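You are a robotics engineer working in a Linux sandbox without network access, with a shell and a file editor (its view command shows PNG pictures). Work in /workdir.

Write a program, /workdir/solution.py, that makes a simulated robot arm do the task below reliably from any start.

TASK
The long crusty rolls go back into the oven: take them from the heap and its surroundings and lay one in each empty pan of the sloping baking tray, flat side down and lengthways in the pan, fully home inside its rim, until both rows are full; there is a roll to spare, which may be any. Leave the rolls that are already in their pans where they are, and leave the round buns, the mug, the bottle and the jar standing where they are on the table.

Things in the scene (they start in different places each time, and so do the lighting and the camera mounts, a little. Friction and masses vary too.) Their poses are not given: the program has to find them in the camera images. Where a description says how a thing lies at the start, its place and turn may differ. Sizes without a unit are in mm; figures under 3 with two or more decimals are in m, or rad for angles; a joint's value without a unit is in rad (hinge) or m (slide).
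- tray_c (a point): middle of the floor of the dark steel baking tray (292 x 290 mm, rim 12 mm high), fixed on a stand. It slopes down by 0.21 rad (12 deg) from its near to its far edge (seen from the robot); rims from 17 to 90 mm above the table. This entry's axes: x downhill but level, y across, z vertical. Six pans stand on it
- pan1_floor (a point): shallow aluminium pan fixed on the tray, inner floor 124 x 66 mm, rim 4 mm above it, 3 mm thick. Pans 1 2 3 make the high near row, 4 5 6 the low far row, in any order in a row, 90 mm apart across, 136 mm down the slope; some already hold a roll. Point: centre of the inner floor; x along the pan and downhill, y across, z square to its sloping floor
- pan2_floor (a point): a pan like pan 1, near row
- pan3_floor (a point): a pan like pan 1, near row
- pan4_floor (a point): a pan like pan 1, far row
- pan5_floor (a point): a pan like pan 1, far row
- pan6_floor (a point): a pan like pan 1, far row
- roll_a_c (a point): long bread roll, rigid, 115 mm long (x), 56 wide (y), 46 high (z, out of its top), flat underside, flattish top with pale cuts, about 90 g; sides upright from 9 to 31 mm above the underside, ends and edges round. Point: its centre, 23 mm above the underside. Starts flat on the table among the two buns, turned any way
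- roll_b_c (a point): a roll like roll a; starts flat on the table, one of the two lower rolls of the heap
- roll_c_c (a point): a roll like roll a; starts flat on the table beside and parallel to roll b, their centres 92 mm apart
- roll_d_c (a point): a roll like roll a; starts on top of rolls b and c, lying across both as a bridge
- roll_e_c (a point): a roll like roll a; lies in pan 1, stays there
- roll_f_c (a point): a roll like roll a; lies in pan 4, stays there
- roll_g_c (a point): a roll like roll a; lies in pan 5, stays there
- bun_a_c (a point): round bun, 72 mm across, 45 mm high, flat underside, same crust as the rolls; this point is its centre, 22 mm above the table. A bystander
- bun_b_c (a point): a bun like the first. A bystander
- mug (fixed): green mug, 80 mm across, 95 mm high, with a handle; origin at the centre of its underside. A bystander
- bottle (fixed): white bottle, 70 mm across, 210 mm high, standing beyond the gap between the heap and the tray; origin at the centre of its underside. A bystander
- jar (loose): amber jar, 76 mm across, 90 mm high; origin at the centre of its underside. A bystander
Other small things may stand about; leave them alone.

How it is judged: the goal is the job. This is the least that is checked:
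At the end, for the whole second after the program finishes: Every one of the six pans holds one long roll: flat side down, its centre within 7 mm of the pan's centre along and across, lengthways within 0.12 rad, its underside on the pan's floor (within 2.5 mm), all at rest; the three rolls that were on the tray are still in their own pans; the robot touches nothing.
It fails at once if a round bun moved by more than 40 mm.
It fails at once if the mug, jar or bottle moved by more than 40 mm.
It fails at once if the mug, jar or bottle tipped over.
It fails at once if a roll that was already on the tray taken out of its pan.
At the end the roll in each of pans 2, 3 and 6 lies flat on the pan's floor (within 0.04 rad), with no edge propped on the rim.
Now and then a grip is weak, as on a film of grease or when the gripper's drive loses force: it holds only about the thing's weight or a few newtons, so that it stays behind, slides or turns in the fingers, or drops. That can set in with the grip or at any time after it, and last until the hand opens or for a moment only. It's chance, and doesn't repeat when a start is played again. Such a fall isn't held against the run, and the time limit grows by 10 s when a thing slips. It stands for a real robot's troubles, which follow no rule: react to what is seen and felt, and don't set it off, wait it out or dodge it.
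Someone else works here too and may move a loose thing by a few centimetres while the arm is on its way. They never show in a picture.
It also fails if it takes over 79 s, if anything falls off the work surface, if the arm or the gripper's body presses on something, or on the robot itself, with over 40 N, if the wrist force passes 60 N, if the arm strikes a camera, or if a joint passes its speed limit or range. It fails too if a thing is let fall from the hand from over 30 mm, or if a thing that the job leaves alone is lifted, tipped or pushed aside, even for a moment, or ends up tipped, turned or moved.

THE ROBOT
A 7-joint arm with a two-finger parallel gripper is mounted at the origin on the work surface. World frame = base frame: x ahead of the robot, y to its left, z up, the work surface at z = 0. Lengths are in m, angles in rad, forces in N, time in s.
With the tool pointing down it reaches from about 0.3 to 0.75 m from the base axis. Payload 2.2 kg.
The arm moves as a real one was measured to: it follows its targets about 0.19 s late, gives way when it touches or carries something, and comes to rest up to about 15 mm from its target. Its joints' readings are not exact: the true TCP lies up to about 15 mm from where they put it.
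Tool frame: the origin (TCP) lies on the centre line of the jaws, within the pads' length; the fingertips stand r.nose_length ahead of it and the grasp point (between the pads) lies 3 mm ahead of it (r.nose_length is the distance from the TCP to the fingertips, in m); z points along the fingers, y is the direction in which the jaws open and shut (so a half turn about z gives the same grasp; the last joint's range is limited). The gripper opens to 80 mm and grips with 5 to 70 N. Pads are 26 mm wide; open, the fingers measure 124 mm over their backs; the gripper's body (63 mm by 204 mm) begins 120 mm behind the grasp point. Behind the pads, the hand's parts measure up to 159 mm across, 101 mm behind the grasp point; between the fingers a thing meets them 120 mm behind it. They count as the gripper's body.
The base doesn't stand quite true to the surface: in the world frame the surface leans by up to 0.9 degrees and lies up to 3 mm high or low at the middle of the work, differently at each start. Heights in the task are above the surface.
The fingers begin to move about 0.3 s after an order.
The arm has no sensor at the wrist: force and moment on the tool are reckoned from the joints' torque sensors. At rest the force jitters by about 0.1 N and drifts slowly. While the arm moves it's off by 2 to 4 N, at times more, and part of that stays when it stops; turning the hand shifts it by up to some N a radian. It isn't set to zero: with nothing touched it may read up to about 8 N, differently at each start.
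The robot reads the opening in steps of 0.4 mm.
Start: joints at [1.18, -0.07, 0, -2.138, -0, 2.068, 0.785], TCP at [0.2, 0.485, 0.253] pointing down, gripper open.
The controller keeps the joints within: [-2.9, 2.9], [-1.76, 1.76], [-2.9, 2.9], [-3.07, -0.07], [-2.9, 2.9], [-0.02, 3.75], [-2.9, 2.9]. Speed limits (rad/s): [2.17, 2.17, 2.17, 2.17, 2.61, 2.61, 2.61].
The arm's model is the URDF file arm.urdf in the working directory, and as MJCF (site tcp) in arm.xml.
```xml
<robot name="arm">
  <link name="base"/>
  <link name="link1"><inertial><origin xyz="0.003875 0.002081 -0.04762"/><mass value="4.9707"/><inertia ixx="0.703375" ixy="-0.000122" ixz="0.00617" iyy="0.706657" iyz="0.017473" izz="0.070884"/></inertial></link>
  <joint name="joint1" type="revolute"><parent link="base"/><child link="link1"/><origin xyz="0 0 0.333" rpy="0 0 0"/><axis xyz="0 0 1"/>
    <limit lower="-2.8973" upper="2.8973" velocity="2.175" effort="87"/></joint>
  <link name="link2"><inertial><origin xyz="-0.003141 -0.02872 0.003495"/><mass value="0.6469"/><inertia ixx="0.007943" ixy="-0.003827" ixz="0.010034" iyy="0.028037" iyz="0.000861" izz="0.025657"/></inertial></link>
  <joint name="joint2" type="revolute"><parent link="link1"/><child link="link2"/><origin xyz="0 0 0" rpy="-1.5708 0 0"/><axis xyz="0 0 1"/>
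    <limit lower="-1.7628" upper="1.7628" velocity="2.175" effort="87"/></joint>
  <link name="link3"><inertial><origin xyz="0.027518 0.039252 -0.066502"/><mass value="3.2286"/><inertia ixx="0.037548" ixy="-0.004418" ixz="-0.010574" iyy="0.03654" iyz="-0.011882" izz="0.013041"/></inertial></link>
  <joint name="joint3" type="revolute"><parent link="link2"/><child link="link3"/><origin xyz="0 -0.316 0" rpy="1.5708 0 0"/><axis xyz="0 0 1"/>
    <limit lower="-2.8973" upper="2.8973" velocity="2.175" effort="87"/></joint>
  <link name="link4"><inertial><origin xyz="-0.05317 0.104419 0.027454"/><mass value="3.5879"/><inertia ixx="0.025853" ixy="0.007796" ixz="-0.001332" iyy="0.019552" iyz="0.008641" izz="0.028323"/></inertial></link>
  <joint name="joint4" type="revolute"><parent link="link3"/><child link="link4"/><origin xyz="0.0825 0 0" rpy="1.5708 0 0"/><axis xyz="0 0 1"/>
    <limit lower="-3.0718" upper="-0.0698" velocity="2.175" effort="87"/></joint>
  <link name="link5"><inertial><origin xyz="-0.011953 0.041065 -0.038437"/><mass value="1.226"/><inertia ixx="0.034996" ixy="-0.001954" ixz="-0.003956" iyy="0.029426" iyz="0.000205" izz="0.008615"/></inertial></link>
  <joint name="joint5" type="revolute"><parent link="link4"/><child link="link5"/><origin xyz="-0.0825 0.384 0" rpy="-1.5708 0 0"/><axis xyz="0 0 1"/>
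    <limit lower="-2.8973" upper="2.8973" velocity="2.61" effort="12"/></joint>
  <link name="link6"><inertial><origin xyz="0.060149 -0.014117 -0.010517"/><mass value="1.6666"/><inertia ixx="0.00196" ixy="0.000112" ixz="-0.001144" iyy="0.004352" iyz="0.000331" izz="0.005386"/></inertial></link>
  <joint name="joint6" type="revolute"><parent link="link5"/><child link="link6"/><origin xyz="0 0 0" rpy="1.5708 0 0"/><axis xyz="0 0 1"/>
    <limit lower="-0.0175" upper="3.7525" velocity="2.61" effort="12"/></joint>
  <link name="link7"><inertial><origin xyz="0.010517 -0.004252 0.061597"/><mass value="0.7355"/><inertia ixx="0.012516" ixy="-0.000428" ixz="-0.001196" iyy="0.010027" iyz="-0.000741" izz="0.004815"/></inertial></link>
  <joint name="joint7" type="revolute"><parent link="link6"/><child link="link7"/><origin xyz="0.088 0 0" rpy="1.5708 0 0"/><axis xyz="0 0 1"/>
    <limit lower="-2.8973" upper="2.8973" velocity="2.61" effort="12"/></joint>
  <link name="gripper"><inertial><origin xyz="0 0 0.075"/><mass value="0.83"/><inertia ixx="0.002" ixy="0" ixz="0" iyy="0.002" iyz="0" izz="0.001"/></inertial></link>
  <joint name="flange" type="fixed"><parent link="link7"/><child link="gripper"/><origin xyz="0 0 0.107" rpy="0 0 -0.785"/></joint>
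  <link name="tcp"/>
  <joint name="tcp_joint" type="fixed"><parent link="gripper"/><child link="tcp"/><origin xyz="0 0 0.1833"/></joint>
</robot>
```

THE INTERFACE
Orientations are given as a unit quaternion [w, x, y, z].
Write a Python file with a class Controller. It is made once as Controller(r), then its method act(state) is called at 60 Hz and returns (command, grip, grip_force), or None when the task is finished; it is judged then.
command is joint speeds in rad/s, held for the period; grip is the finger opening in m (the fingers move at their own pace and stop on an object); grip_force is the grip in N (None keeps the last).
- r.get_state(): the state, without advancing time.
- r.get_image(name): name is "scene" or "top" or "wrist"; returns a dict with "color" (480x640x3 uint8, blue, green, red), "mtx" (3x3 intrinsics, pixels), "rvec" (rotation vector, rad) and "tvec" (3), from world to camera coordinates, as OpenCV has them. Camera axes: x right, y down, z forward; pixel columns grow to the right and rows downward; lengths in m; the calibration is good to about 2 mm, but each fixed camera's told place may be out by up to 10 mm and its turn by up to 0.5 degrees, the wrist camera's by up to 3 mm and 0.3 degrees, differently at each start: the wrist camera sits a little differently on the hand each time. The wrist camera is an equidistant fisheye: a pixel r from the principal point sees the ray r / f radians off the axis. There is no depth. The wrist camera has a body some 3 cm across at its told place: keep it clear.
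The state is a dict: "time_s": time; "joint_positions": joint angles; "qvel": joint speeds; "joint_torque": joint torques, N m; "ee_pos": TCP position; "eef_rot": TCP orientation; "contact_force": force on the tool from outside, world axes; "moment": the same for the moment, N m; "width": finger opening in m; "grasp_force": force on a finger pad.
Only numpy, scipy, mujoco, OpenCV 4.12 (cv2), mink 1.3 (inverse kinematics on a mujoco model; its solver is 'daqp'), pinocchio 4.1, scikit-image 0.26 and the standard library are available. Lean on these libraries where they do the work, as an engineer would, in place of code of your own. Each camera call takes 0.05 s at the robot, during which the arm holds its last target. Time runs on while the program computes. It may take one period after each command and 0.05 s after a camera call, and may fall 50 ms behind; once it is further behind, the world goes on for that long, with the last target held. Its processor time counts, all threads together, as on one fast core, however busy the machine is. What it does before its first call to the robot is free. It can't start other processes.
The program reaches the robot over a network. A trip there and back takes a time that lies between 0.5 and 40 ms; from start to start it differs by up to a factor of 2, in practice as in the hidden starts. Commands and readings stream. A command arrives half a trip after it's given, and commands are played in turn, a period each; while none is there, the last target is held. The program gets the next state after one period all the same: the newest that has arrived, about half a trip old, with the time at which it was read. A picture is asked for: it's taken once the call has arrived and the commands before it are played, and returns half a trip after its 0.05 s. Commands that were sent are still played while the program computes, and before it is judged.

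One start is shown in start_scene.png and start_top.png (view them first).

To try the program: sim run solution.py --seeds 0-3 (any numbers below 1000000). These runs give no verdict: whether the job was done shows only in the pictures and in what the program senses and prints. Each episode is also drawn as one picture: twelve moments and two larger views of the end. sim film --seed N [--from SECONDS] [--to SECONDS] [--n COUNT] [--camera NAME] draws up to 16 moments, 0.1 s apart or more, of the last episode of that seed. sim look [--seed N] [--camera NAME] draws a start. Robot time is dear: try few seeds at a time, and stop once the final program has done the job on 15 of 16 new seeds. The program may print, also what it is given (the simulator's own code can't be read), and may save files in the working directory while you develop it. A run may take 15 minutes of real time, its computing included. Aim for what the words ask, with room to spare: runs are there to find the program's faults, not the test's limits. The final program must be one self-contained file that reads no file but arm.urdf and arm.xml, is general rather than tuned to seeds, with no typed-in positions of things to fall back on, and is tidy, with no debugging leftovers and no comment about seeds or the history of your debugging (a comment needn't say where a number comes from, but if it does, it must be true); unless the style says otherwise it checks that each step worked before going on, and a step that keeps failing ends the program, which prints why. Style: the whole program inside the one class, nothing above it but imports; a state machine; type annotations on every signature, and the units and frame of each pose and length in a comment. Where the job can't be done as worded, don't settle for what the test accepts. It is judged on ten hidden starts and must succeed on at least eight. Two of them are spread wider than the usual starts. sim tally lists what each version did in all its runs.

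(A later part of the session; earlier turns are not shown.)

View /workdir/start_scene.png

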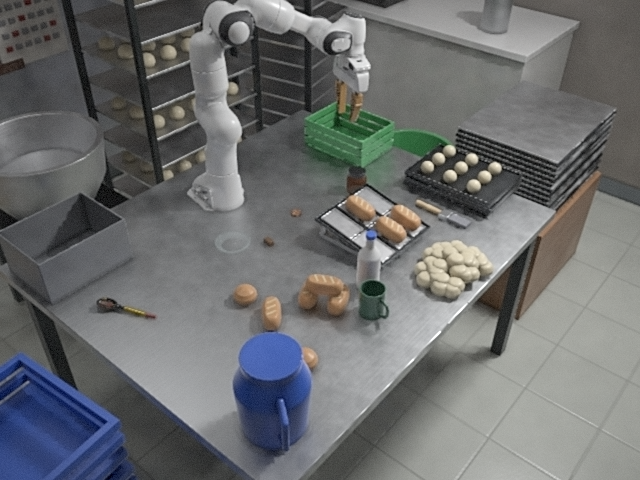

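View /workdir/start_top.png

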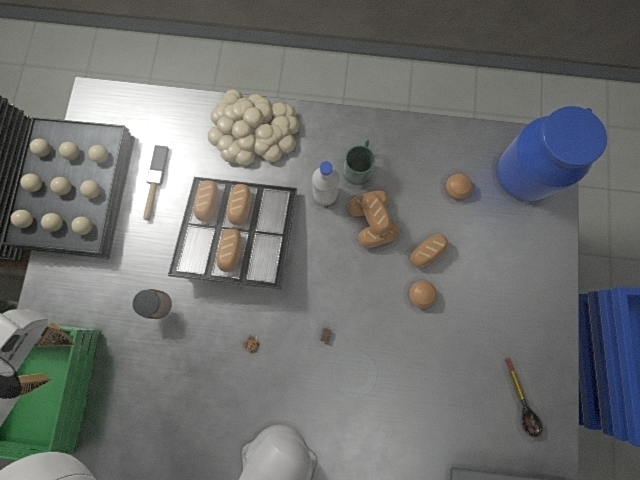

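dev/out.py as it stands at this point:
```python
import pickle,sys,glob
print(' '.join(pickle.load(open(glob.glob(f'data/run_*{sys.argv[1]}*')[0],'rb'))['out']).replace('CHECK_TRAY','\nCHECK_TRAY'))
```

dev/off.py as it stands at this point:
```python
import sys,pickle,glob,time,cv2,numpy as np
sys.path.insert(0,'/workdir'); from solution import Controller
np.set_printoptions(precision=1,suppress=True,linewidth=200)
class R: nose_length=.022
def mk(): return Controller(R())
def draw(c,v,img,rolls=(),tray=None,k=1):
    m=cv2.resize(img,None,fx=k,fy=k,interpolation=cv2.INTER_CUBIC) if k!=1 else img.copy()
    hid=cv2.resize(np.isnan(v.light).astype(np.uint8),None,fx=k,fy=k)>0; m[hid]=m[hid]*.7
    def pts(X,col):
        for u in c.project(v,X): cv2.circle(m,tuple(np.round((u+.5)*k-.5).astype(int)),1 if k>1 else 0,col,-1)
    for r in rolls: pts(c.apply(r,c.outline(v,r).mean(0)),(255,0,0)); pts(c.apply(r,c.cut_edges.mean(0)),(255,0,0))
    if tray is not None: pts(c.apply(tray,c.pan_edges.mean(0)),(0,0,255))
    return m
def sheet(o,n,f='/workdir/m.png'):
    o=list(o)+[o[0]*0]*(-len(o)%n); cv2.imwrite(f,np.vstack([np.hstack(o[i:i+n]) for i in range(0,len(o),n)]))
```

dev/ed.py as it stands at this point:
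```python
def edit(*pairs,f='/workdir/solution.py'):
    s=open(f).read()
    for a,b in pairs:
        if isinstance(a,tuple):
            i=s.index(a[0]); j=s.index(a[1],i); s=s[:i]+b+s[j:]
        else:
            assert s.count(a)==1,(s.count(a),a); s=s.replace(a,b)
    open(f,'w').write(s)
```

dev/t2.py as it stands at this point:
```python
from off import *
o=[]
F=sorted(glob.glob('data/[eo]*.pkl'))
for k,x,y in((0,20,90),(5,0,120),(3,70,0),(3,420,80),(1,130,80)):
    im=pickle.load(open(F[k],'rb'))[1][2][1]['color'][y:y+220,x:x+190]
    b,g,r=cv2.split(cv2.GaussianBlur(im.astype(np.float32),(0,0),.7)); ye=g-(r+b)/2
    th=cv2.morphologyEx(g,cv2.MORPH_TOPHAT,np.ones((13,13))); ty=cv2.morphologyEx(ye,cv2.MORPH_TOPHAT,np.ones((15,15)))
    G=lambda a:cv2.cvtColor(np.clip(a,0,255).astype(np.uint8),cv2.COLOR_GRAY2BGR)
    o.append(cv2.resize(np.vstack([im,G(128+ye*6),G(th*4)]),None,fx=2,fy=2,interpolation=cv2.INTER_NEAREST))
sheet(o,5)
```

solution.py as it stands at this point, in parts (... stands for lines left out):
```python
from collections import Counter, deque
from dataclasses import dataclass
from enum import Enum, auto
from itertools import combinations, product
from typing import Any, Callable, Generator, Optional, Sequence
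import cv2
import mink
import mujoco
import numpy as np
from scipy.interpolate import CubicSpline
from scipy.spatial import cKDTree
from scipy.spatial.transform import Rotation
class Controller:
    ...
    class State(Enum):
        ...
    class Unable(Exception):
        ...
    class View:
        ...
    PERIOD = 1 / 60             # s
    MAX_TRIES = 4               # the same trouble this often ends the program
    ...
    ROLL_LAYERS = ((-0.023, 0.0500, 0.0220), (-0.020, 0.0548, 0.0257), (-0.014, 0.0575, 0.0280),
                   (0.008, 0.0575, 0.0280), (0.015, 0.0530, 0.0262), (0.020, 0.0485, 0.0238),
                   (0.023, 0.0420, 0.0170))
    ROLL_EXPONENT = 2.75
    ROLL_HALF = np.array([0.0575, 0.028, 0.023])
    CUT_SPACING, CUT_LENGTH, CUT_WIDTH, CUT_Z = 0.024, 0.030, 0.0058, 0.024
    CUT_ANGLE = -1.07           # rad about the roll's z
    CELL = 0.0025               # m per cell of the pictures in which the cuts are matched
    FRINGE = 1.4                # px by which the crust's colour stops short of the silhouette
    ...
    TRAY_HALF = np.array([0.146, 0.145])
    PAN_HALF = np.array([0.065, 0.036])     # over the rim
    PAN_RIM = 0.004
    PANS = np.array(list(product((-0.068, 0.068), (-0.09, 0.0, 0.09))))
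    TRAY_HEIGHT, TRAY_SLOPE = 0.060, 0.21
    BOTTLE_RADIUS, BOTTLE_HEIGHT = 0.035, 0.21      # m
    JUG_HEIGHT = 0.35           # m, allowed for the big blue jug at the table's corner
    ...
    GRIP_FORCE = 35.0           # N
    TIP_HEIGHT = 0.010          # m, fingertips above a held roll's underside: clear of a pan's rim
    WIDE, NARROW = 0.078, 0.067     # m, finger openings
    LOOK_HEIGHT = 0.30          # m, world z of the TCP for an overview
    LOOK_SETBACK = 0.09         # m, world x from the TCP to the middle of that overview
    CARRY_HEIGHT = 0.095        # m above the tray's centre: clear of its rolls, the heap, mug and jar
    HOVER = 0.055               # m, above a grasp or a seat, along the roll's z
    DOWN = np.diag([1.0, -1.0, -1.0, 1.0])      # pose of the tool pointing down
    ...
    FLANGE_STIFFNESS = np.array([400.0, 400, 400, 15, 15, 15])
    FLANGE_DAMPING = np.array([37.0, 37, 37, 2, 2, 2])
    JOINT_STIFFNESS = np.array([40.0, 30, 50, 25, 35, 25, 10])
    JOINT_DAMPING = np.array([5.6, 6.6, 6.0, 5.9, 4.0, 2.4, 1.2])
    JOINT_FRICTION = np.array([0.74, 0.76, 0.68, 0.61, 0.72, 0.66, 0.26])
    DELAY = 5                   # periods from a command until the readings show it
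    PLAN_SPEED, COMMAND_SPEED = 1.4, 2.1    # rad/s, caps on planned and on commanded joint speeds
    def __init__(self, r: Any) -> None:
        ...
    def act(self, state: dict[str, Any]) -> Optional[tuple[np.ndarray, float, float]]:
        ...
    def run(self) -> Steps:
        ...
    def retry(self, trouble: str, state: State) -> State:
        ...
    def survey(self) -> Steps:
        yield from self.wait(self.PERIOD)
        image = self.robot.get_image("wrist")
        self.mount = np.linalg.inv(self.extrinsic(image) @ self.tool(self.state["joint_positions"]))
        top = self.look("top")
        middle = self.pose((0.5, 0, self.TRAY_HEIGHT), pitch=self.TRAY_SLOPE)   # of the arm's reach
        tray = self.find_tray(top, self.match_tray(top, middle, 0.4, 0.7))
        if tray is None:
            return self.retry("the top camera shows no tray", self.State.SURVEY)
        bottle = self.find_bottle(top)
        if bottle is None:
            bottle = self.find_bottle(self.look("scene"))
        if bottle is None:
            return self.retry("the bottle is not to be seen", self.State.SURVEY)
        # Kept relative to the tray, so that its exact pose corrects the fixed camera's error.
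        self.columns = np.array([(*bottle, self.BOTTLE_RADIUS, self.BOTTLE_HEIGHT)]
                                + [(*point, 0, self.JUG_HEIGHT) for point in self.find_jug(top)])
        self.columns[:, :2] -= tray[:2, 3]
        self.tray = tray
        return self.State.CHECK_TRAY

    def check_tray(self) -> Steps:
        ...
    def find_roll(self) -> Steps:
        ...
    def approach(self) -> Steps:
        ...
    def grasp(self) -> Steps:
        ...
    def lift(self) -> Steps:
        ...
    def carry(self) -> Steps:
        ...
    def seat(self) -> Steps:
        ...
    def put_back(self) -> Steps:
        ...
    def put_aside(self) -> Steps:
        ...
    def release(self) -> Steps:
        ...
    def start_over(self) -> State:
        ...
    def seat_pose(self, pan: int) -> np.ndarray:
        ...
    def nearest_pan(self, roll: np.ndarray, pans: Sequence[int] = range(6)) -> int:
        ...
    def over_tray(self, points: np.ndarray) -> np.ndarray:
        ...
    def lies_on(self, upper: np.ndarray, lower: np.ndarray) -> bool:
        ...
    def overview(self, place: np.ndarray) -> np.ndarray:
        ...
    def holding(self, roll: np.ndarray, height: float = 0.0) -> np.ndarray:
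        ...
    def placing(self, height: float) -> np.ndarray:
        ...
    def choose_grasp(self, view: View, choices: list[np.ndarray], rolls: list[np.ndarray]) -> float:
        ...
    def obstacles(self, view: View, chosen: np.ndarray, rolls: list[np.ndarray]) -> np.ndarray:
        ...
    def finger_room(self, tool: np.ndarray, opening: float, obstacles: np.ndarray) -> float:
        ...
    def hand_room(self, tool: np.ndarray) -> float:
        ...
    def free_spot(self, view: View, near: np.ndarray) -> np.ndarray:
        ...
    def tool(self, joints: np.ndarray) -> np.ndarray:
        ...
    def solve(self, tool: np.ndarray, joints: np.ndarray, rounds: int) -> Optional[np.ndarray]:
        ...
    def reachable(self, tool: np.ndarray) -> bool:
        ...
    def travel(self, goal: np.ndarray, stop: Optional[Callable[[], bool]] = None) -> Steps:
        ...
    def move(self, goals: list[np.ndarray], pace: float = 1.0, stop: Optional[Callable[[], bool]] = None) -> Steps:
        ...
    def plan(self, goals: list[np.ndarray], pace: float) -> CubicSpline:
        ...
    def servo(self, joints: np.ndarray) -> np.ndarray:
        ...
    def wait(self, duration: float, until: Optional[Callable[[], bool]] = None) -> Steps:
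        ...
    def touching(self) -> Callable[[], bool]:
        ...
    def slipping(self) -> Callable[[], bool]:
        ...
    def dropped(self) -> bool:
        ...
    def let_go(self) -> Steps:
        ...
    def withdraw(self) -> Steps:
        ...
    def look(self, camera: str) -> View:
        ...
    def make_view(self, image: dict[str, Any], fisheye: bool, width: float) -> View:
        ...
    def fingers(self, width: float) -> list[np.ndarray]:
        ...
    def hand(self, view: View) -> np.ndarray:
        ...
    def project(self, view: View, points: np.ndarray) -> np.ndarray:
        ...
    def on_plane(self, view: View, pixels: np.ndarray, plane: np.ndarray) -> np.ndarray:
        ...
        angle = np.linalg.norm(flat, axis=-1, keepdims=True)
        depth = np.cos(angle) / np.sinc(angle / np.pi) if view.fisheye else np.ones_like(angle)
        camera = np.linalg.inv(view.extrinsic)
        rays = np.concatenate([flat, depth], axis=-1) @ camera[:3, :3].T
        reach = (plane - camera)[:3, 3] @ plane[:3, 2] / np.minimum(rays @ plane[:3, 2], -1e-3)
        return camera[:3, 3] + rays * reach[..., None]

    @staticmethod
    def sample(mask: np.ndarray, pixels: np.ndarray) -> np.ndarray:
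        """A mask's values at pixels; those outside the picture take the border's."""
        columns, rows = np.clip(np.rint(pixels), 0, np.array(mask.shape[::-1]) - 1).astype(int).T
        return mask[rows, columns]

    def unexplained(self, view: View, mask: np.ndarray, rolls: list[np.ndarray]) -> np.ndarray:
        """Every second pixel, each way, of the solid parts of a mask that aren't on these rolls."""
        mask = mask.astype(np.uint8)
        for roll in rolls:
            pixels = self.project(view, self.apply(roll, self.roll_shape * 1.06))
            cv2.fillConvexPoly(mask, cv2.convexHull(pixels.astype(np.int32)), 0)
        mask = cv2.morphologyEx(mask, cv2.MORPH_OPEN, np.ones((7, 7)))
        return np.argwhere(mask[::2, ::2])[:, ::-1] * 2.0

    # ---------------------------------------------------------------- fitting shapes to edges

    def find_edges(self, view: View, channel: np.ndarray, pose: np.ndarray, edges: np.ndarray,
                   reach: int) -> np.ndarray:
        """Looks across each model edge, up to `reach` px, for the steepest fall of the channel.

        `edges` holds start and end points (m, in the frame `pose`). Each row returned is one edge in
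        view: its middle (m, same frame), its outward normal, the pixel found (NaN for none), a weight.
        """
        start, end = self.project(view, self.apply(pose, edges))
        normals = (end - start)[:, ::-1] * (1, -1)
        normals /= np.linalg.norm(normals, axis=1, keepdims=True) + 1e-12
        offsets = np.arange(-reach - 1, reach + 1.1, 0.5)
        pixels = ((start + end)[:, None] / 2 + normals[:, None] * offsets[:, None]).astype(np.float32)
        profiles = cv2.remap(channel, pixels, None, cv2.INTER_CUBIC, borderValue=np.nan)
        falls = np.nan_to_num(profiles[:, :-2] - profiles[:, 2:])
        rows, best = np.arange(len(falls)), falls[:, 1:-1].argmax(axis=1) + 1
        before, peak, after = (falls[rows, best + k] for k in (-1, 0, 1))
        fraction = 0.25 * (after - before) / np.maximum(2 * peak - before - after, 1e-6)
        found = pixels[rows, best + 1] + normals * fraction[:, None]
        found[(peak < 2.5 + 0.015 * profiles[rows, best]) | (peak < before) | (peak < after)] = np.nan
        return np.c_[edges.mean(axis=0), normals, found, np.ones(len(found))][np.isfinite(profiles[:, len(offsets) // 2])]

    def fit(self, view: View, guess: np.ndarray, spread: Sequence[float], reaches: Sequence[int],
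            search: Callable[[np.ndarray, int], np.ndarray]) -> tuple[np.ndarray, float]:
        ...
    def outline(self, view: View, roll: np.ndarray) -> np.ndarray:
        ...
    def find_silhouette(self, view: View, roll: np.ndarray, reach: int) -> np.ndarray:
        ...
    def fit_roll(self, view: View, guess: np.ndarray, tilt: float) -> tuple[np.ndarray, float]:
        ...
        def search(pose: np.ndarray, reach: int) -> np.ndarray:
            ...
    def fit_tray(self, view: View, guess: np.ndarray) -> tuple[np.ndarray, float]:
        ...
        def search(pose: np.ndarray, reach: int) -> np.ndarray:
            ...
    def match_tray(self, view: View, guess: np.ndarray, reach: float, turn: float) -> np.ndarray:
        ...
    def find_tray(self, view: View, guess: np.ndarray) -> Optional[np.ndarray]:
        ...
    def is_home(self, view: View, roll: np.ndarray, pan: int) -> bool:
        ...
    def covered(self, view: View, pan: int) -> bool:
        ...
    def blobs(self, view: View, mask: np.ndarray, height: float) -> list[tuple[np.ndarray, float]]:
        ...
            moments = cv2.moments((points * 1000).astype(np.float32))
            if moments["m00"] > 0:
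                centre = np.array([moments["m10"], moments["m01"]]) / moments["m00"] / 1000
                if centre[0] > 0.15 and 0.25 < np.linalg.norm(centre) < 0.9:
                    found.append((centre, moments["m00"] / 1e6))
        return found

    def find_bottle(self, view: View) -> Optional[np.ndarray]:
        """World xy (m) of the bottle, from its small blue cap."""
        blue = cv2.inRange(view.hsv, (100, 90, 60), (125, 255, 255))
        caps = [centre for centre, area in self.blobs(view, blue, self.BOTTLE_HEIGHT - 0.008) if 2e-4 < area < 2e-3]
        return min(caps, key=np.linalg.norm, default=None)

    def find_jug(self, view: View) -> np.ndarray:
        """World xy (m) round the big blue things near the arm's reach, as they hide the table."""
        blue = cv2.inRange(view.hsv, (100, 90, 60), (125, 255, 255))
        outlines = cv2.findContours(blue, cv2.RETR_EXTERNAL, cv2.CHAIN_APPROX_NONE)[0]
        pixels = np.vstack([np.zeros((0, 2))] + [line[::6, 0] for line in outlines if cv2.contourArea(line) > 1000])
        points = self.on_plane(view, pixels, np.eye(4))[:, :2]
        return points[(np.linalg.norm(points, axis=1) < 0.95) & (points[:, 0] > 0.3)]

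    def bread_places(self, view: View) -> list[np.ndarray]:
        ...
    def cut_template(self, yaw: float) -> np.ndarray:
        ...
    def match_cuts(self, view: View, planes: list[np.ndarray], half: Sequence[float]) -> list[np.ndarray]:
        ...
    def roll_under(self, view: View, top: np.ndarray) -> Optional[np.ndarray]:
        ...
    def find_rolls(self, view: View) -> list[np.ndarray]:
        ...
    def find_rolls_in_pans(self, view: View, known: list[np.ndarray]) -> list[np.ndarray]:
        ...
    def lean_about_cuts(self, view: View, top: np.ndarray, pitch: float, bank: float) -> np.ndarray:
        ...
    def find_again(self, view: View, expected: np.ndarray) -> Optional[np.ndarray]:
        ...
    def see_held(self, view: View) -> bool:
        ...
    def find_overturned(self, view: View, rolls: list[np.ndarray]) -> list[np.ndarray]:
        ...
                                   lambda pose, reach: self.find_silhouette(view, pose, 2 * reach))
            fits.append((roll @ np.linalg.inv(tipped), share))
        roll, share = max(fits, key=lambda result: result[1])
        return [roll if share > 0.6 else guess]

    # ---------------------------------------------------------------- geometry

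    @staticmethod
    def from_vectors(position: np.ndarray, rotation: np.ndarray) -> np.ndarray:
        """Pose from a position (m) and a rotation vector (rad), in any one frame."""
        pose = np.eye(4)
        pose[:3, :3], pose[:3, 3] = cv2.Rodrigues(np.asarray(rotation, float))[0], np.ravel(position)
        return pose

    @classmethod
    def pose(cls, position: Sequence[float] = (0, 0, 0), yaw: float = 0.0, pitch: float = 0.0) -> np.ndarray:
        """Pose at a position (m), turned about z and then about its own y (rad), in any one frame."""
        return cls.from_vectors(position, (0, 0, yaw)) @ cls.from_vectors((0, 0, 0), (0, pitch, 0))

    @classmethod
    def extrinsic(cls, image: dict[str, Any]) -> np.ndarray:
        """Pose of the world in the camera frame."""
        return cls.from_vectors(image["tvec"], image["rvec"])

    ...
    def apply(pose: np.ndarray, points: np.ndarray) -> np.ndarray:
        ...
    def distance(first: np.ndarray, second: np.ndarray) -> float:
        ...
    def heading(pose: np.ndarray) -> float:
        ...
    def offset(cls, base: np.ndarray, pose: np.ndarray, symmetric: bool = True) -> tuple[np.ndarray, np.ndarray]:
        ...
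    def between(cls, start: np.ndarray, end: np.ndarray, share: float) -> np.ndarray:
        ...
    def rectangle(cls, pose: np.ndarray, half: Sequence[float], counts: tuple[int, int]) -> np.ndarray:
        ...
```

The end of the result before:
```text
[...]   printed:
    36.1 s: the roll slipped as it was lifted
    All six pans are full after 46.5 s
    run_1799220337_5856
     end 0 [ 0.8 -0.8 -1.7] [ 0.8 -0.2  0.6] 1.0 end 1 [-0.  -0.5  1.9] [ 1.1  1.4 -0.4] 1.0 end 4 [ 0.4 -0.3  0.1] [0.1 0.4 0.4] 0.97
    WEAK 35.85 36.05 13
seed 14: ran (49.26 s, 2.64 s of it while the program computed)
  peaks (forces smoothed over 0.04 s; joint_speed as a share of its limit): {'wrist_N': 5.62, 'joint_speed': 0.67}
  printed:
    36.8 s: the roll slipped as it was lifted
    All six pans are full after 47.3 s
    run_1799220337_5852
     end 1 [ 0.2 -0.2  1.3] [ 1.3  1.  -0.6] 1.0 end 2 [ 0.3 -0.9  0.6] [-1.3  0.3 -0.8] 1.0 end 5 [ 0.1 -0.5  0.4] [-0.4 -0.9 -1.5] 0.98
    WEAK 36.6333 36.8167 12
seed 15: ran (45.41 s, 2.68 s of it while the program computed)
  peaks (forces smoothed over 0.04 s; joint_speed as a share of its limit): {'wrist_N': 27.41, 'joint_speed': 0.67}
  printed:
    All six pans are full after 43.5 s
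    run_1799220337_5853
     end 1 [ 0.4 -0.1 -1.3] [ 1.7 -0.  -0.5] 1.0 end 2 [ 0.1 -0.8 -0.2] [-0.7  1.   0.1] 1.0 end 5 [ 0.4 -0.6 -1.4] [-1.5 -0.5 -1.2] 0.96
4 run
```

```bash
cd /workdir; python dev/out.py 7_5853; cat > dev/force.py <<'E'
import pickle,glob,numpy as np,sys
sys.path.insert(0,'/workdir/dev');from off import *
c=mk();D=pickle.load(open(glob.glob(f'/workdir/data/run_*{sys.argv[1]}*')[0],'rb'));L=D['log']
F=np.array([l[0]['contact_force'] for l in L]);F-=np.median(F,0);k=np.linalg.norm(F,axis=1).argmax()
if sys.argv[2:]:k=np.argmin([abs(l[0]['time_s']-float(sys.argv[2])) for l in L])
for i in range(k-30,k+40,3):
    l=L[i];print(round(l[0]['time_s'],2),l[4],F[i],l[0]['ee_pos']*1e3,(l[0]['ee_pos']-c.tool(L[i-5][1])[:3,3])*1e3,round(l[0]['width']*1e3,1),round(l[0]['grasp_force']))
E
python dev/force.py 7_5853
cat > dev/t6.py <<'E'
from off import *
from multiprocessing import Pool
def one(f):
    D=pickle.load(open(f,'rb'));c=mk();rg=np.random.default_rng(0);tr=None;R=[]
    for e in D['views']:
        if e['fn'] not in('check_tray','seat') or e['cam']!='wrist':continue
        c.mount=e['mount'];v=c.make_view(e['img'],True,e['st']['width'])
        tr,sh=c.fit_tray(v,c.match_tray(v,e['tray'],.04,.04) if tr is None else tr);P=c.pose((*c.PANS[e['pan']],0))
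        for k in range(2):
            t2,s2=c.fit_tray(v,tr@c.from_vectors(rg.uniform(-1,1,3)*.014,rg.uniform(-1,1,3)*.02));R.append((sh,s2,c.distance(t2@P,tr@P)*1e3,e['fn']=='seat'))
    return R
if __name__=='__main__':
    R=np.array(sum(Pool(4).map(one,sorted(glob.glob('/workdir/data/run_*'))),[]));np.set_printoptions(precision=2)
    b=R[:,2]>1.5;print(len(R),'bad',b.sum(),'true share',np.percentile(R[:,0],[0,2,10,50]),'wrong share',np.sort(R[b,1])[-12:],R[b,2][np.argsort(R[b,1])[-12:]])
E
OMP_NUM_THREADS=1 python dev/t6.py
```

```text
SURVEY@0.0 
CHECK_TRAY@0.0 FIND_ROLL@2.0 (n1 [ 440.9 -192.1   70.5] yaw0.7 lean-0.0 op0.078 room234 bot374,773 pan2) APPROACH@4.2 GRASP@6.0 LIFT@7.7 CARRY@8.3 SEAT@11.8 [-2.   0.9 54.6][ 0.6  2.6 -0.5] [ 0.8 -0.5  9.3][-0.5  0.1 -0.5] [ 0.2 -0.4 -0.8][-0.3 -0.4  0.1] RELEASE@13.2 
CHECK_TRAY@14.4 FIND_ROLL@15.7 (n3 [ 659.9 -189.    26.4] yaw-0.6 lean-0.0 op0.078 room56 bot283,724 pan5) APPROACH@17.8 GRASP@19.9 LIFT@21.6 CARRY@22.1 SEAT@25.0 [ 2.4  6.5 57.7][ -0.    0.2 -17.5] [2.2 0.2 9.5][-0.7 -0.4  0.1] [0.2 1.1 9.5][-0.3 -0.1  0.2] [-0.7 -0.3 -0.7][ 0.7  0.2 -0.1] RELEASE@27.2 
CHECK_TRAY@28.3 FIND_ROLL@30.3 (n2 [ 483.7 -174.    24.3] yaw-1.0 lean-0.0 op0.067 room12 bot374,691 pan1) APPROACH@32.5 GRASP@35.1 LIFT@36.7 CARRY@37.3 SEAT@39.7 [ 0.3  1.6 53.9][-0.6 -0.1  0.2] [ 0.7 -0.7  8.4][ 0.5  0.1 -0.2] [-0.2 -0.5 -1.5][-0.8 -0.4  0.1] RELEASE@41.1 
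CHECK_TRAY@42.3
22.96 CARRY [-0.2 -2.2  0.9] [ 659.6 -172.7  188.1] [ 0.  -0.9 -0.6] 53.7 35
23.01 CARRY [ 0.1 -3.3 -0. ] [ 659.2 -163.1  189.5] [ 0.4 -0.8 -1.5] 53.7 35
23.06 CARRY [-1.5 -2.4 -0.7] [ 658.5 -150.6  189.3] [ 0.8 -0.5 -2.6] 53.7 35
23.11 CARRY [-0.2 -4.  -2. ] [ 657.5 -135.5  188.6] [ 1.1 -0.2 -3.5] 53.7 35
23.16 CARRY [-0.1 -2.7 -2.7] [ 656.2 -117.6  188.5] [ 1.3  0.1 -3.9] 53.7 35
23.21 CARRY [-0.  -3.3 -1.6] [654.5 -97.3 189. ] [ 1.4  0.4 -3.7] 53.7 35
23.26 CARRY [ -7.9 -13.    3.5] [652.3 -75.2 190.2] [ 1.1  0.2 -2.8] 53.7 51
23.31 CARRY [-3.1 -3.1  0.3] [647.2 -53.7 191.5] [-1.8 -2.7 -1.9] 54.1 35
23.36 CARRY [ -7.9 -28.9  -2.3] [640.9 -41.1 192.8] [ -5.8 -16.   -1. ] 56.2 37
23.41 CARRY [-12.  -24.2   0.7] [634.9 -34.8 193.7] [ -9.4 -37.   -0.5] 56.2 36
23.46 CARRY [-15.9 -29.1   1.5] [631.5 -15.1 193.7] [-10.3 -45.5  -1. ] 57.6 38
23.51 CARRY [ -0.7 -10.8  -3.7] [629.6  16.1 193.1] [ -9.6 -42.9  -2. ] 57.6 32
23.56 CARRY [ 0.8 -4.8 -1.3] [633.8  63.3 194.3] [ -3.  -24.4  -1.2] 57.6 32
23.61 CARRY [ 2.6  0.3 -0.5] [636.8 114.3 196.3] [ 2.5 -1.7  0.3] 57.6 32
23.66 CARRY [2.  3.7 0. ] [635.3 160.6 197.7] [ 3.5 17.1  1.3] 57.6 32
23.71 CARRY [ 1.9  8.2 -0.9] [629.8 198.7 197.9] [ 0.3 28.9  1.1] 57.6 32
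23.76 CARRY [-0.8  6.7 -3.3] [623.  226.3 197.2] [-4.3 31.8  0. ] 57.6 32
23.81 CARRY [-0.8  4.7 -1.5] [618.5 243.3 196.3] [-6.8 25.9 -1.3] 57.6 32
23.86 CARRY [-2.3  2.2 -1.3] [617.7 252.2 195.7] [-5.7 14.2 -2.2] 57.6 32
23.91 CARRY [-0.8  0.3 -1.9] [620.1 257.1 196. ] [-1.8  0.9 -2.2] 57.6 32
23.96 CARRY [-0.4 -2.  -3.1] [623.4 261.8 197. ] [ 2.9 -9.9 -1.4] 57.6 32
24.01 CARRY [ 1.  -1.9 -1.4] [625.8 268.7 198.7] [  6.4 -15.9   0.1] 57.6 32
24.06 CARRY [ 3.4 -2.7 -1.5] [625.9 278.4 200.4] [  7.4 -16.3   1.6] 57.6 32
24.11 CARRY [ 2.   0.  -0.4] [623.5 290.4 201.5] [  5.7 -11.8   2.8] 57.6 32
458 bad 276 true share [0.87 0.89 0.92 0.99] wrong share [0.89 0.9  0.91 0.92 0.92 0.92 0.93 0.93 0.93 0.95 0.95 0.98] [ 8.26 12.48 11.29  6.53  2.86 15.01  5.3  14.05  5.05  5.17  6.14  4.66]
```

```bash
cd /workdir; cat > dev/t7.py <<'E'
from off import *
c=mk();o=[]
for f in sorted(glob.glob('/workdir/data/run_*')):
    D=pickle.load(open(f,'rb'));e=D['views'][0];v=c.make_view(e['img'],False,.08)
    blue=cv2.inRange(v.hsv,(100,90,60),(125,255,255))
    print(f[-12:],[x['cam'] for x in D['views'][:2]],c.find_bottle(v),[(p*1e3,round(a*1e6)) for p,a in c.blobs(v,blue,.202)])
    if '7_5853' in f:
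        m=e['img']['color'].copy();o.append(m.copy());m[blue>0]=(0,0,255);o.append(m)
sheet([cv2.resize(x,None,fx=1.5,fy=1.5) for x in o],2)
E
python dev/t7.py; sed -n '/def fit_tray/,/def covered/p' solution.py
```

View /workdir/m.png

```text
623_8831.pkl ['top', 'wrist'] [ 0.7 -0. ] [(array([ 329.5, -692.4]), 41238), (array([736.8, -44. ]), 532)]
07_11160.pkl ['top', 'wrist'] [ 0.7 -0. ] [(array([ 187.5, -683.9]), 19), (array([ 189.4, -662.5]), 168), (array([ 206.5, -644.7]), 48), (array([ 227.2, -641.1]), 46), (array([ 239.1, -677.3]), 88), (array([ 257.5, -639.1]), 5), (array([ 290.9, -671.2]), 205), (array([ 341.8, -641.1]), 3), (array([ 342.4, -666.6]), 239), (array([ 400.1, -662.1]), 210), (array([ 363.4, -733.5]), 29938), (array([692.4,  -1.7]), 623)]
07_11161.pkl ['top', 'wrist'] [ 0.7 -0.1] [(array([ 277.7, -654.6]), 3236), (array([ 446.9, -656.7]), 8), (array([ 444. , -644.6]), 147), (array([ 343.1, -726.5]), 24151), (array([702.4, -75.4]), 639)]
07_11162.pkl ['top', 'wrist'] [ 0.7 -0.1] [(array([ 319.1, -719.4]), 37754), (array([729.1, -67. ]), 620)]
07_11164.pkl ['top', 'wrist'] [ 0.7 -0. ] [(array([ 180.7, -640.2]), 5), (array([ 182.4, -650.7]), 88), (array([ 209.9, -643.6]), 14), (array([ 231.4, -642.3]), 145), (array([ 252.1, -662.1]), 2), (array([ 255.2, -675.3]), 26), (array([ 275.2, -671.9]), 36), (array([ 274.4, -637.5]), 123), (array([ 273.1, -659.3]), 7), (array([ 290. , -639.2]), 5), (array([ 292.5, -672.6]), 7), (array([ 305.9, -667.5]), 25), (array([ 303.6, -656.9]), 25), (array([ 362.3, -655.8]), 339), (array([ 420.1, -650.1]), 320), (array([ 347.6, -721. ]), 26718), (array([718.9, -24. ]), 679)]
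79_19644.pkl ['top', 'wrist'] [ 0.7 -0. ] [(array([ 178. , -695.5]), 2), (array([ 187. , -664.8]), 41), (array([ 216.2, -652.8]), 93), (array([ 266.7, -655.6]), 3), (array([ 265.8, -648.1]), 30), (array([ 320.4, -646.7]), 10), (array([ 330.4, -651.3]), 3), (array([ 342.5, -677.9]), 18), (array([ 395.9, -672.2]), 46), (array([ 456.9, -667.7]), 28), (array([ 356.9, -744. ]), 29198), (array([ 670.5, -433.8]), 3), (array([734.3, -48.9]), 576)]
79_19645.pkl ['top', 'wrist'] [ 0.7 -0. ] [(array([ 311.9, -659.1]), 4146), (array([ 347.2, -739.6]), 32792), (array([738.9,  -5.5]), 495)]
79_19646.pkl ['top', 'wrist'] [ 0.7 -0. ] [(array([ 368.9, -657.7]), 5), (array([ 326.5, -708. ]), 32807), (array([673. , -39.4]), 668)]
79_19648.pkl ['top', 'wrist'] [ 0.2 -0.7] [(array([ 212.4, -687.3]), 10), (array([ 224.9, -655.7]), 2), (array([ 206.6, -653.6]), 261), (array([ 241.7, -683.6]), 173), (array([ 252.8, -649.1]), 174), (array([ 274.5, -683.1]), 5), (array([ 294.1, -644.1]), 327), (array([ 306.6, -677.3]), 173), (array([ 338.3, -672.9]), 3), (array([ 332.4, -644.3]), 255), (array([ 369.7, -642.7]), 34), (array([ 432.2, -663. ]), 393), (array([ 358.9, -732.5]), 28302), (array([705.6, -67.5]), 544)]
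39_26159.pkl ['top', 'wrist'] [ 0.7 -0.1] [(array([ 332.4, -722.8]), 50942), (array([660.6, -82.2]), 554)]
40_26162.pkl ['top', 'wrist'] [ 0.7 -0.1] [(array([ 320.7, -710.1]), 41678), (array([706.9, -85.4]), 648)]
40_26167.pkl ['top', 'wrist'] [ 0.7 -0.1] [(array([ 258.4, -635.7]), 3269), (array([ 343., -713.]), 34586), (array([719.7, -60.4]), 583)]
56_27936.pkl ['top', 'wrist'] [ 0.3 -0.6] [(array([ 280.4, -649. ]), 1721), (array([ 392.7, -641. ]), 5), (array([ 413. , -640.8]), 3), (array([ 437.1, -664.4]), 147), (array([ 462.2, -637.9]), 5), (array([ 463.8, -660.5]), 103), (array([ 351.3, -724.6]), 30570), (array([747.4, -42.6]), 607)]
337_5851.pkl ['top', 'wrist'] [ 0.7 -0. ] [(array([ 368.9, -657.7]), 5), (array([ 326.5, -708. ]), 32807), (array([673. , -39.4]), 668)]
337_5852.pkl ['top', 'wrist'] [0.7 0. ] [(array([ 372.7, -628.1]), 5), (array([ 394.2, -634.9]), 3), (array([ 334.5, -717.7]), 42560), (array([722. ,   3.2]), 635)]
337_5853.pkl ['top', 'wrist'] [ 0.2 -0.6] [(array([ 252.9, -647.7]), 12), (array([ 237.7, -642.3]), 1263), (array([ 321.1, -633. ]), 2), (array([ 348.9, -636.9]), 105), (array([ 335.8, -711.4]), 31973), (array([696.6, -23.7]), 466)]
337_5856.pkl ['top', 'wrist'] [ 0.7 -0.1] [(array([ 320.7, -710.1]), 41678), (array([706.9, -85.4]), 648)]
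    def fit_tray(self, view: View, guess: np.ndarray) -> tuple[np.ndarray, float]:
        """Fits the pans' rims, which are lighter than the tray round them. The fit starts from
        several places near the guess, as it can catch on the inner side of a rim."""
        metal = np.where(cv2.dilate(view.crust.astype(np.uint8), np.ones((7, 7))) > 0, np.nan, view.light)
        loose = 0.015 if view.fisheye else 0.001    # m and rad; from afar, height and slope can't be measured

        def search(pose: np.ndarray, reach: int) -> np.ndarray:
            return self.find_edges(view, metal, pose, self.pan_edges, reach)
        starts = [guess @ self.pose(shift) for shift in np.r_[np.zeros((1, 3)), np.eye(3), -np.eye(3)]
                  * (0.005, 0.005, 0.012 if view.fisheye else 0)]
        reaches = (6, 5, 4, 3, 2, 2) if view.fisheye else (2, 2, 2)
        return max((self.fit(view, start, (0.01, 0.01, loose, loose, loose, 0.03), reaches, search)
                    for start in starts), key=lambda result: result[1])

    # ---------------------------------------------------------------- finding things

    def match_tray(self, view: View, guess: np.ndarray, reach: float, turn: float) -> np.ndarray:
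        """Rough tray pose, within `reach` (m) and `turn` (rad) of a guess, by template matching."""
        cell, half = 0.004, 36      # m per cell; cells from the template's middle to its edge
        grid = np.moveaxis(np.mgrid[-half:half + 1, -half:half + 1], 0, -1) * cell
        template = np.any([np.all(np.abs(grid - pan) < self.PAN_HALF, axis=-1) for pan in self.PANS], axis=0)
        template = cv2.GaussianBlur(template.astype(np.float32), (0, 0), 0.8)
        size = half + round(reach / cell)
        grid = np.moveaxis(np.mgrid[-size:size + 1, -size:size + 1, 0:1], 0, -1)[:, :, 0] * cell
        picture = np.where(np.isnan(view.light), 110, np.minimum(cv2.blur(view.red, (2, 2)), 170))
        best, best_score = guess, -1.0
        for yaw in np.arange(-turn, turn + 0.01, 0.04):
            plane = self.pose(guess[:3, 3], self.heading(guess) + yaw, self.TRAY_SLOPE)
            pixels = self.project(view, self.apply(plane, grid)).astype(np.float32)
            flat = cv2.remap(picture, pixels, None, cv2.INTER_LINEAR, borderValue=110)
            _, score, _, (column, row) = cv2.minMaxLoc(cv2.matchTemplate(flat, template, cv2.TM_CCOEFF))
            if score > best_score:
                centre = self.on_plane(view, pixels[row + half, column + half], self.pose(guess[:3, 3]))
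                best, best_score = self.pose(centre, self.heading(plane), self.TRAY_SLOPE), score
        return best

    def find_tray(self, view: View, guess: np.ndarray) -> Optional[np.ndarray]:
        """Pose of the tray, which lies within a few cm of the guess."""
        tray, share = self.fit_tray(view, guess)
        if share < 0.85:
            tray, share = max((tray, share), self.fit_tray(view, self.match_tray(view, guess, 0.04, 0.04)),
                              key=lambda result: result[1])
        return tray if share > 0.65 else None

    def is_home(self, view: View, roll: np.ndarray, pan: int) -> bool:
        """Whether a roll lies so well within the pan that it can't be on the rim."""
        seat = self.seat_pose(pan)
        shift, turn = self.offset(seat, roll)
        # Depth is the least sure measure, so the place is read where the line of sight meets the seat.
        place = self.apply(np.linalg.inv(seat), self.on_plane(view, self.project(view, roll[:3, 3]), seat))
        return bool(np.abs(place).max() < 0.005 and abs(shift[2]) < 0.012 and np.abs(turn).max() < 0.08)

    def covered(self, view: View, pan: int) -> bool:
```

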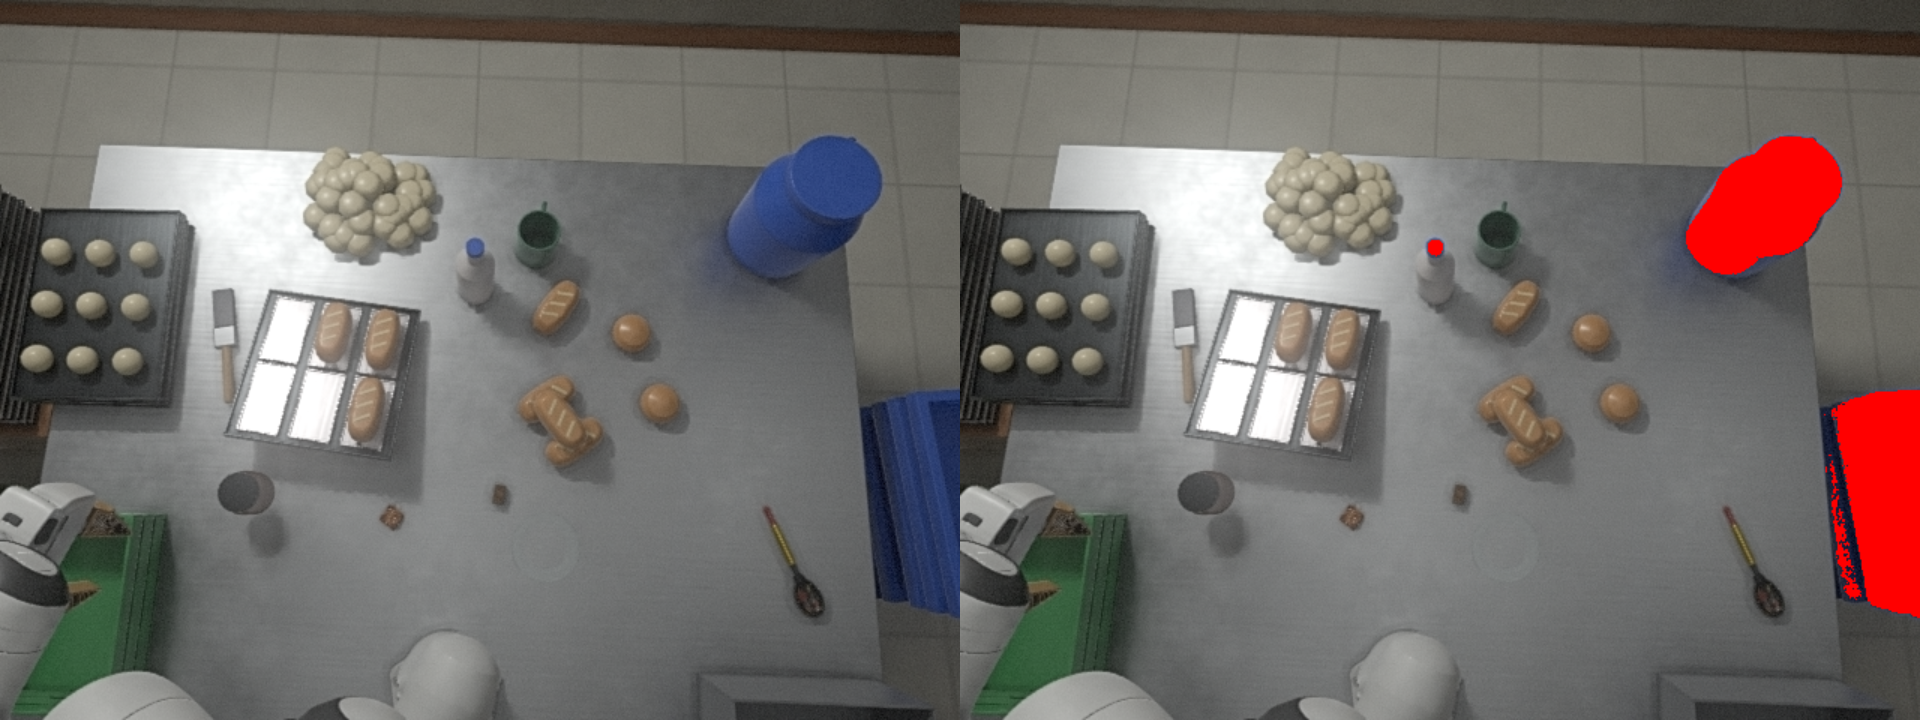

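```bash
cd /workdir/dev; python - <<'E'
from ed import edit
edit(
(("    def find_bottle(","    def find_jug("),'''    @staticmethod
    def blue(view: View) -> np.ndarray:
        """Mask of the blue things, with the specks in their shaded parts joined to them."""
        return cv2.morphologyEx(cv2.inRange(view.hsv, (100, 90, 40), (125, 255, 255)), cv2.MORPH_CLOSE, np.ones((7, 7)))

    def find_bottle(self, view: View, tray: np.ndarray) -> Optional[np.ndarray]:
        """World xy (m) of the bottle: the blue patch of a cap's size that is nearest to the tray."""
        caps = [centre for centre, area in self.blobs(view, self.blue(view), self.BOTTLE_HEIGHT - 0.008)
                if 2e-4 < area < 2e-3 and np.linalg.norm(centre - tray[:2, 3]) < 0.65]
        return min(caps, key=lambda cap: np.linalg.norm(cap - tray[:2, 3]), default=None)

'''),
('''        blue = cv2.inRange(view.hsv, (100, 90, 60), (125, 255, 255))
        outlines = cv2.findContours(blue,''','''        outlines = cv2.findContours(self.blue(view),'''),
("self.find_bottle(top)","self.find_bottle(top, tray)"),('self.find_bottle(self.look("scene"))','self.find_bottle(self.look("scene"), tray)'),
(("    def fit_tray(","    # ---------------------------------------------------------------- finding"),'''    def fit_tray(self, view: View, guess: np.ndarray) -> tuple[np.ndarray, float]:
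        """Fits the pans' outer edges, where light metal meets the dark tray. A rim has other edges to
        catch on, so the fit begins on a blurred picture, and from several places near the guess; the
        one with the most contrast wins. Returns its pose and the share of edges that show contrast."""
        seen = np.isfinite(view.light) & (cv2.dilate(view.crust.astype(np.uint8), np.ones((7, 7))) == 0)
        level = np.where(seen, 60 * np.log(view.light + 15), 0).astype(np.float32)
        blurred = cv2.GaussianBlur(level, (0, 0), 3) / (cv2.GaussianBlur(seen.astype(np.float32), (0, 0), 3) + 1e-6)
        level[~seen] = blurred[~seen] = np.nan
        loose = 0.015 if view.fisheye else 0.001    # m and rad; from afar, height and slope can't be measured
        reaches = (18, 12, 8, 5, 3, 2, 2) if view.fisheye else (2, 2, 2)

        def search(pose: np.ndarray, reach: int) -> np.ndarray:
            if reach > 5:
                return self.find_edges(view, 4 * blurred, pose, self.pan_edges, reach)
            return self.find_edges(view, level, pose, self.pan_edges, reach)

        def contrast(pose: np.ndarray) -> np.ndarray:
            rows = search(pose, 2)
            pixels = self.project(view, self.apply(pose, rows[:, :3]))
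            inside, outside = (self.sample(level, pixels + step * rows[:, 3:5]) for step in (-1.5, 2))
            return np.r_[np.nan_to_num(inside - outside), np.zeros(10)]

        shifts = np.r_[np.zeros((1, 3)), np.eye(3), -np.eye(3)] * (0.007, 0.007, 0.012 if view.fisheye else 0)
        tray = max((self.fit(view, guess @ self.pose(shift), (0.01, 0.01, loose, loose, loose, 0.03), reaches,
                             search)[0] for shift in shifts), key=lambda pose: contrast(pose).mean())
        return tray, float(np.mean(contrast(tray) > 15))

'''),
("found[(peak < 2.5 + 0.015 * profiles[rows, best]) |","found[(peak < 2.5 + 0.015 * np.minimum(profiles[rows, best], 200)) |"),
)
E
cd ..; export OMP_NUM_THREADS=1; time python dev/t6.py; cat > dev/t7.py <<'E'
from off import *
c=mk()
for f in sorted(glob.glob('/workdir/data/run_*')):
    D=pickle.load(open(f,'rb'));e=D['views'][0];v=c.make_view(e['img'],False,.08)
    g=c.match_tray(v,c.pose((.5,0,.06),pitch=.21),.4,.7);t,s=c.fit_tray(v,g);t2,s2=c.fit_tray(v,c.match_tray(v,g,.04,.04));tw=[e for e in D['views'] if e['given']][0]['tray']
    print(f[-12:],round(s,2),round(s2,2),(t-tw)[:3,3]*1e3,(t2-tw)[:3,3]*1e3,c.find_bottle(v,t)*1e3,len([1 for p,a in c.blobs(v,c.blue(v),.202) if 2e-4<a<2e-3]),len(c.find_jug(v)))
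for f in sorted(glob.glob('data/[eo]*.pkl')):
    im=pickle.load(open(f,'rb'))[1];T=c.pose((.5,.2,0));print(c.find_bottle(c.make_view(im[0][1],False,.08),T)*1e3,(lambda b:b if b is None else b*1e3)(c.find_bottle(c.make_view(im[1][1],False,.08),T)))
E
python dev/t7.py
```

```text
458 bad 22 true share [0.81 0.82 0.86 0.94] wrong share [0.9  0.91 0.91 0.92 0.92 0.94 0.94 0.94 0.94 0.95 0.95 0.95] [2.48 3.48 5.72 1.77 1.55 1.78 1.9  1.7  2.94 3.03 2.85 1.61]
623_8831.pkl 0.89 0.89 [-19.9   9.2  -2. ] [-19.9   9.2  -2. ] [736.8 -44. ] 1 24
07_11160.pkl 0.87 0.87 [-1.2  5.4 -1.3] [-1.2  5.4 -1.3] [692.4  -1.7] 1 19
07_11161.pkl 0.85 0.85 [-13.6  -1.7   0.2] [-13.6  -1.7   0.2] [702.4 -75.4] 1 17
07_11162.pkl 0.87 0.87 [-18.4  -1.2  -1.4] [-18.4  -1.2  -1.4] [729.1 -67. ] 1 21
07_11164.pkl 0.92 0.92 [-14.9   0.   -1.7] [-14.9   0.   -1.7] [718.9 -24. ] 1 21
79_19644.pkl 0.86 0.86 [-11.2  -6.   -1.1] [-11.2  -6.   -1.1] [734.3 -48.9] 1 18
79_19645.pkl 0.87 0.87 [-15.9   2.2  -5.6] [-15.9   2.2  -5.6] [738.9  -5.5] 1 19
79_19646.pkl 0.88 0.88 [-16.3  -3.8  -5.1] [-16.3  -3.8  -5.1] [673.  -39.4] 1 21
79_19648.pkl 0.91 0.91 [-3.1  3.6 -0.4] [-3.1  3.6 -0.4] [705.6 -67.5] 1 18
39_26159.pkl 0.86 0.86 [-10.9   0.1  -2.1] [-10.9   0.1  -2.1] [660.6 -82.2] 1 21
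40_26162.pkl 0.89 0.89 [-23.6  -1.    5.1] [-23.6  -1.    5.1] [706.9 -85.4] 1 21
40_26167.pkl 0.94 0.94 [-14.    6.5  -1. ] [-14.    6.5  -1. ] [719.7 -60.4] 1 20
56_27936.pkl 0.86 0.86 [-5.3 11.4 -2.7] [-5.3 11.4 -2.7] [747.4 -42.6] 1 18
337_5851.pkl 0.88 0.88 [-8.7 -4.2 -4.7] [-8.7 -4.2 -4.7] [673.  -39.4] 1 21
337_5852.pkl 0.93 0.93 [-17.    7.8   0.9] [-17.    7.8   0.9] [722.    3.2] 1 20
337_5853.pkl 0.76 0.76 [-12.6   2.6  -3.6] [-12.6   2.6  -3.6] [696.6 -23.7] 1 21
337_5856.pkl 0.89 0.89 [-23.6  -0.9   4.8] [-23.6  -0.9   4.8] [706.9 -85.4] 1 21
[692.4  -1.7] [671.1  15.4]
[719.2 -23.7] [714.8 -30.2]
[729.  -67.1] None
[702.4 -75.3] [700.1 -81.5]
[738.9  -5.5] None
[673.  -39.5] None

real	0m13.490s
user	0m46.387s
sys	0m0.370s
```

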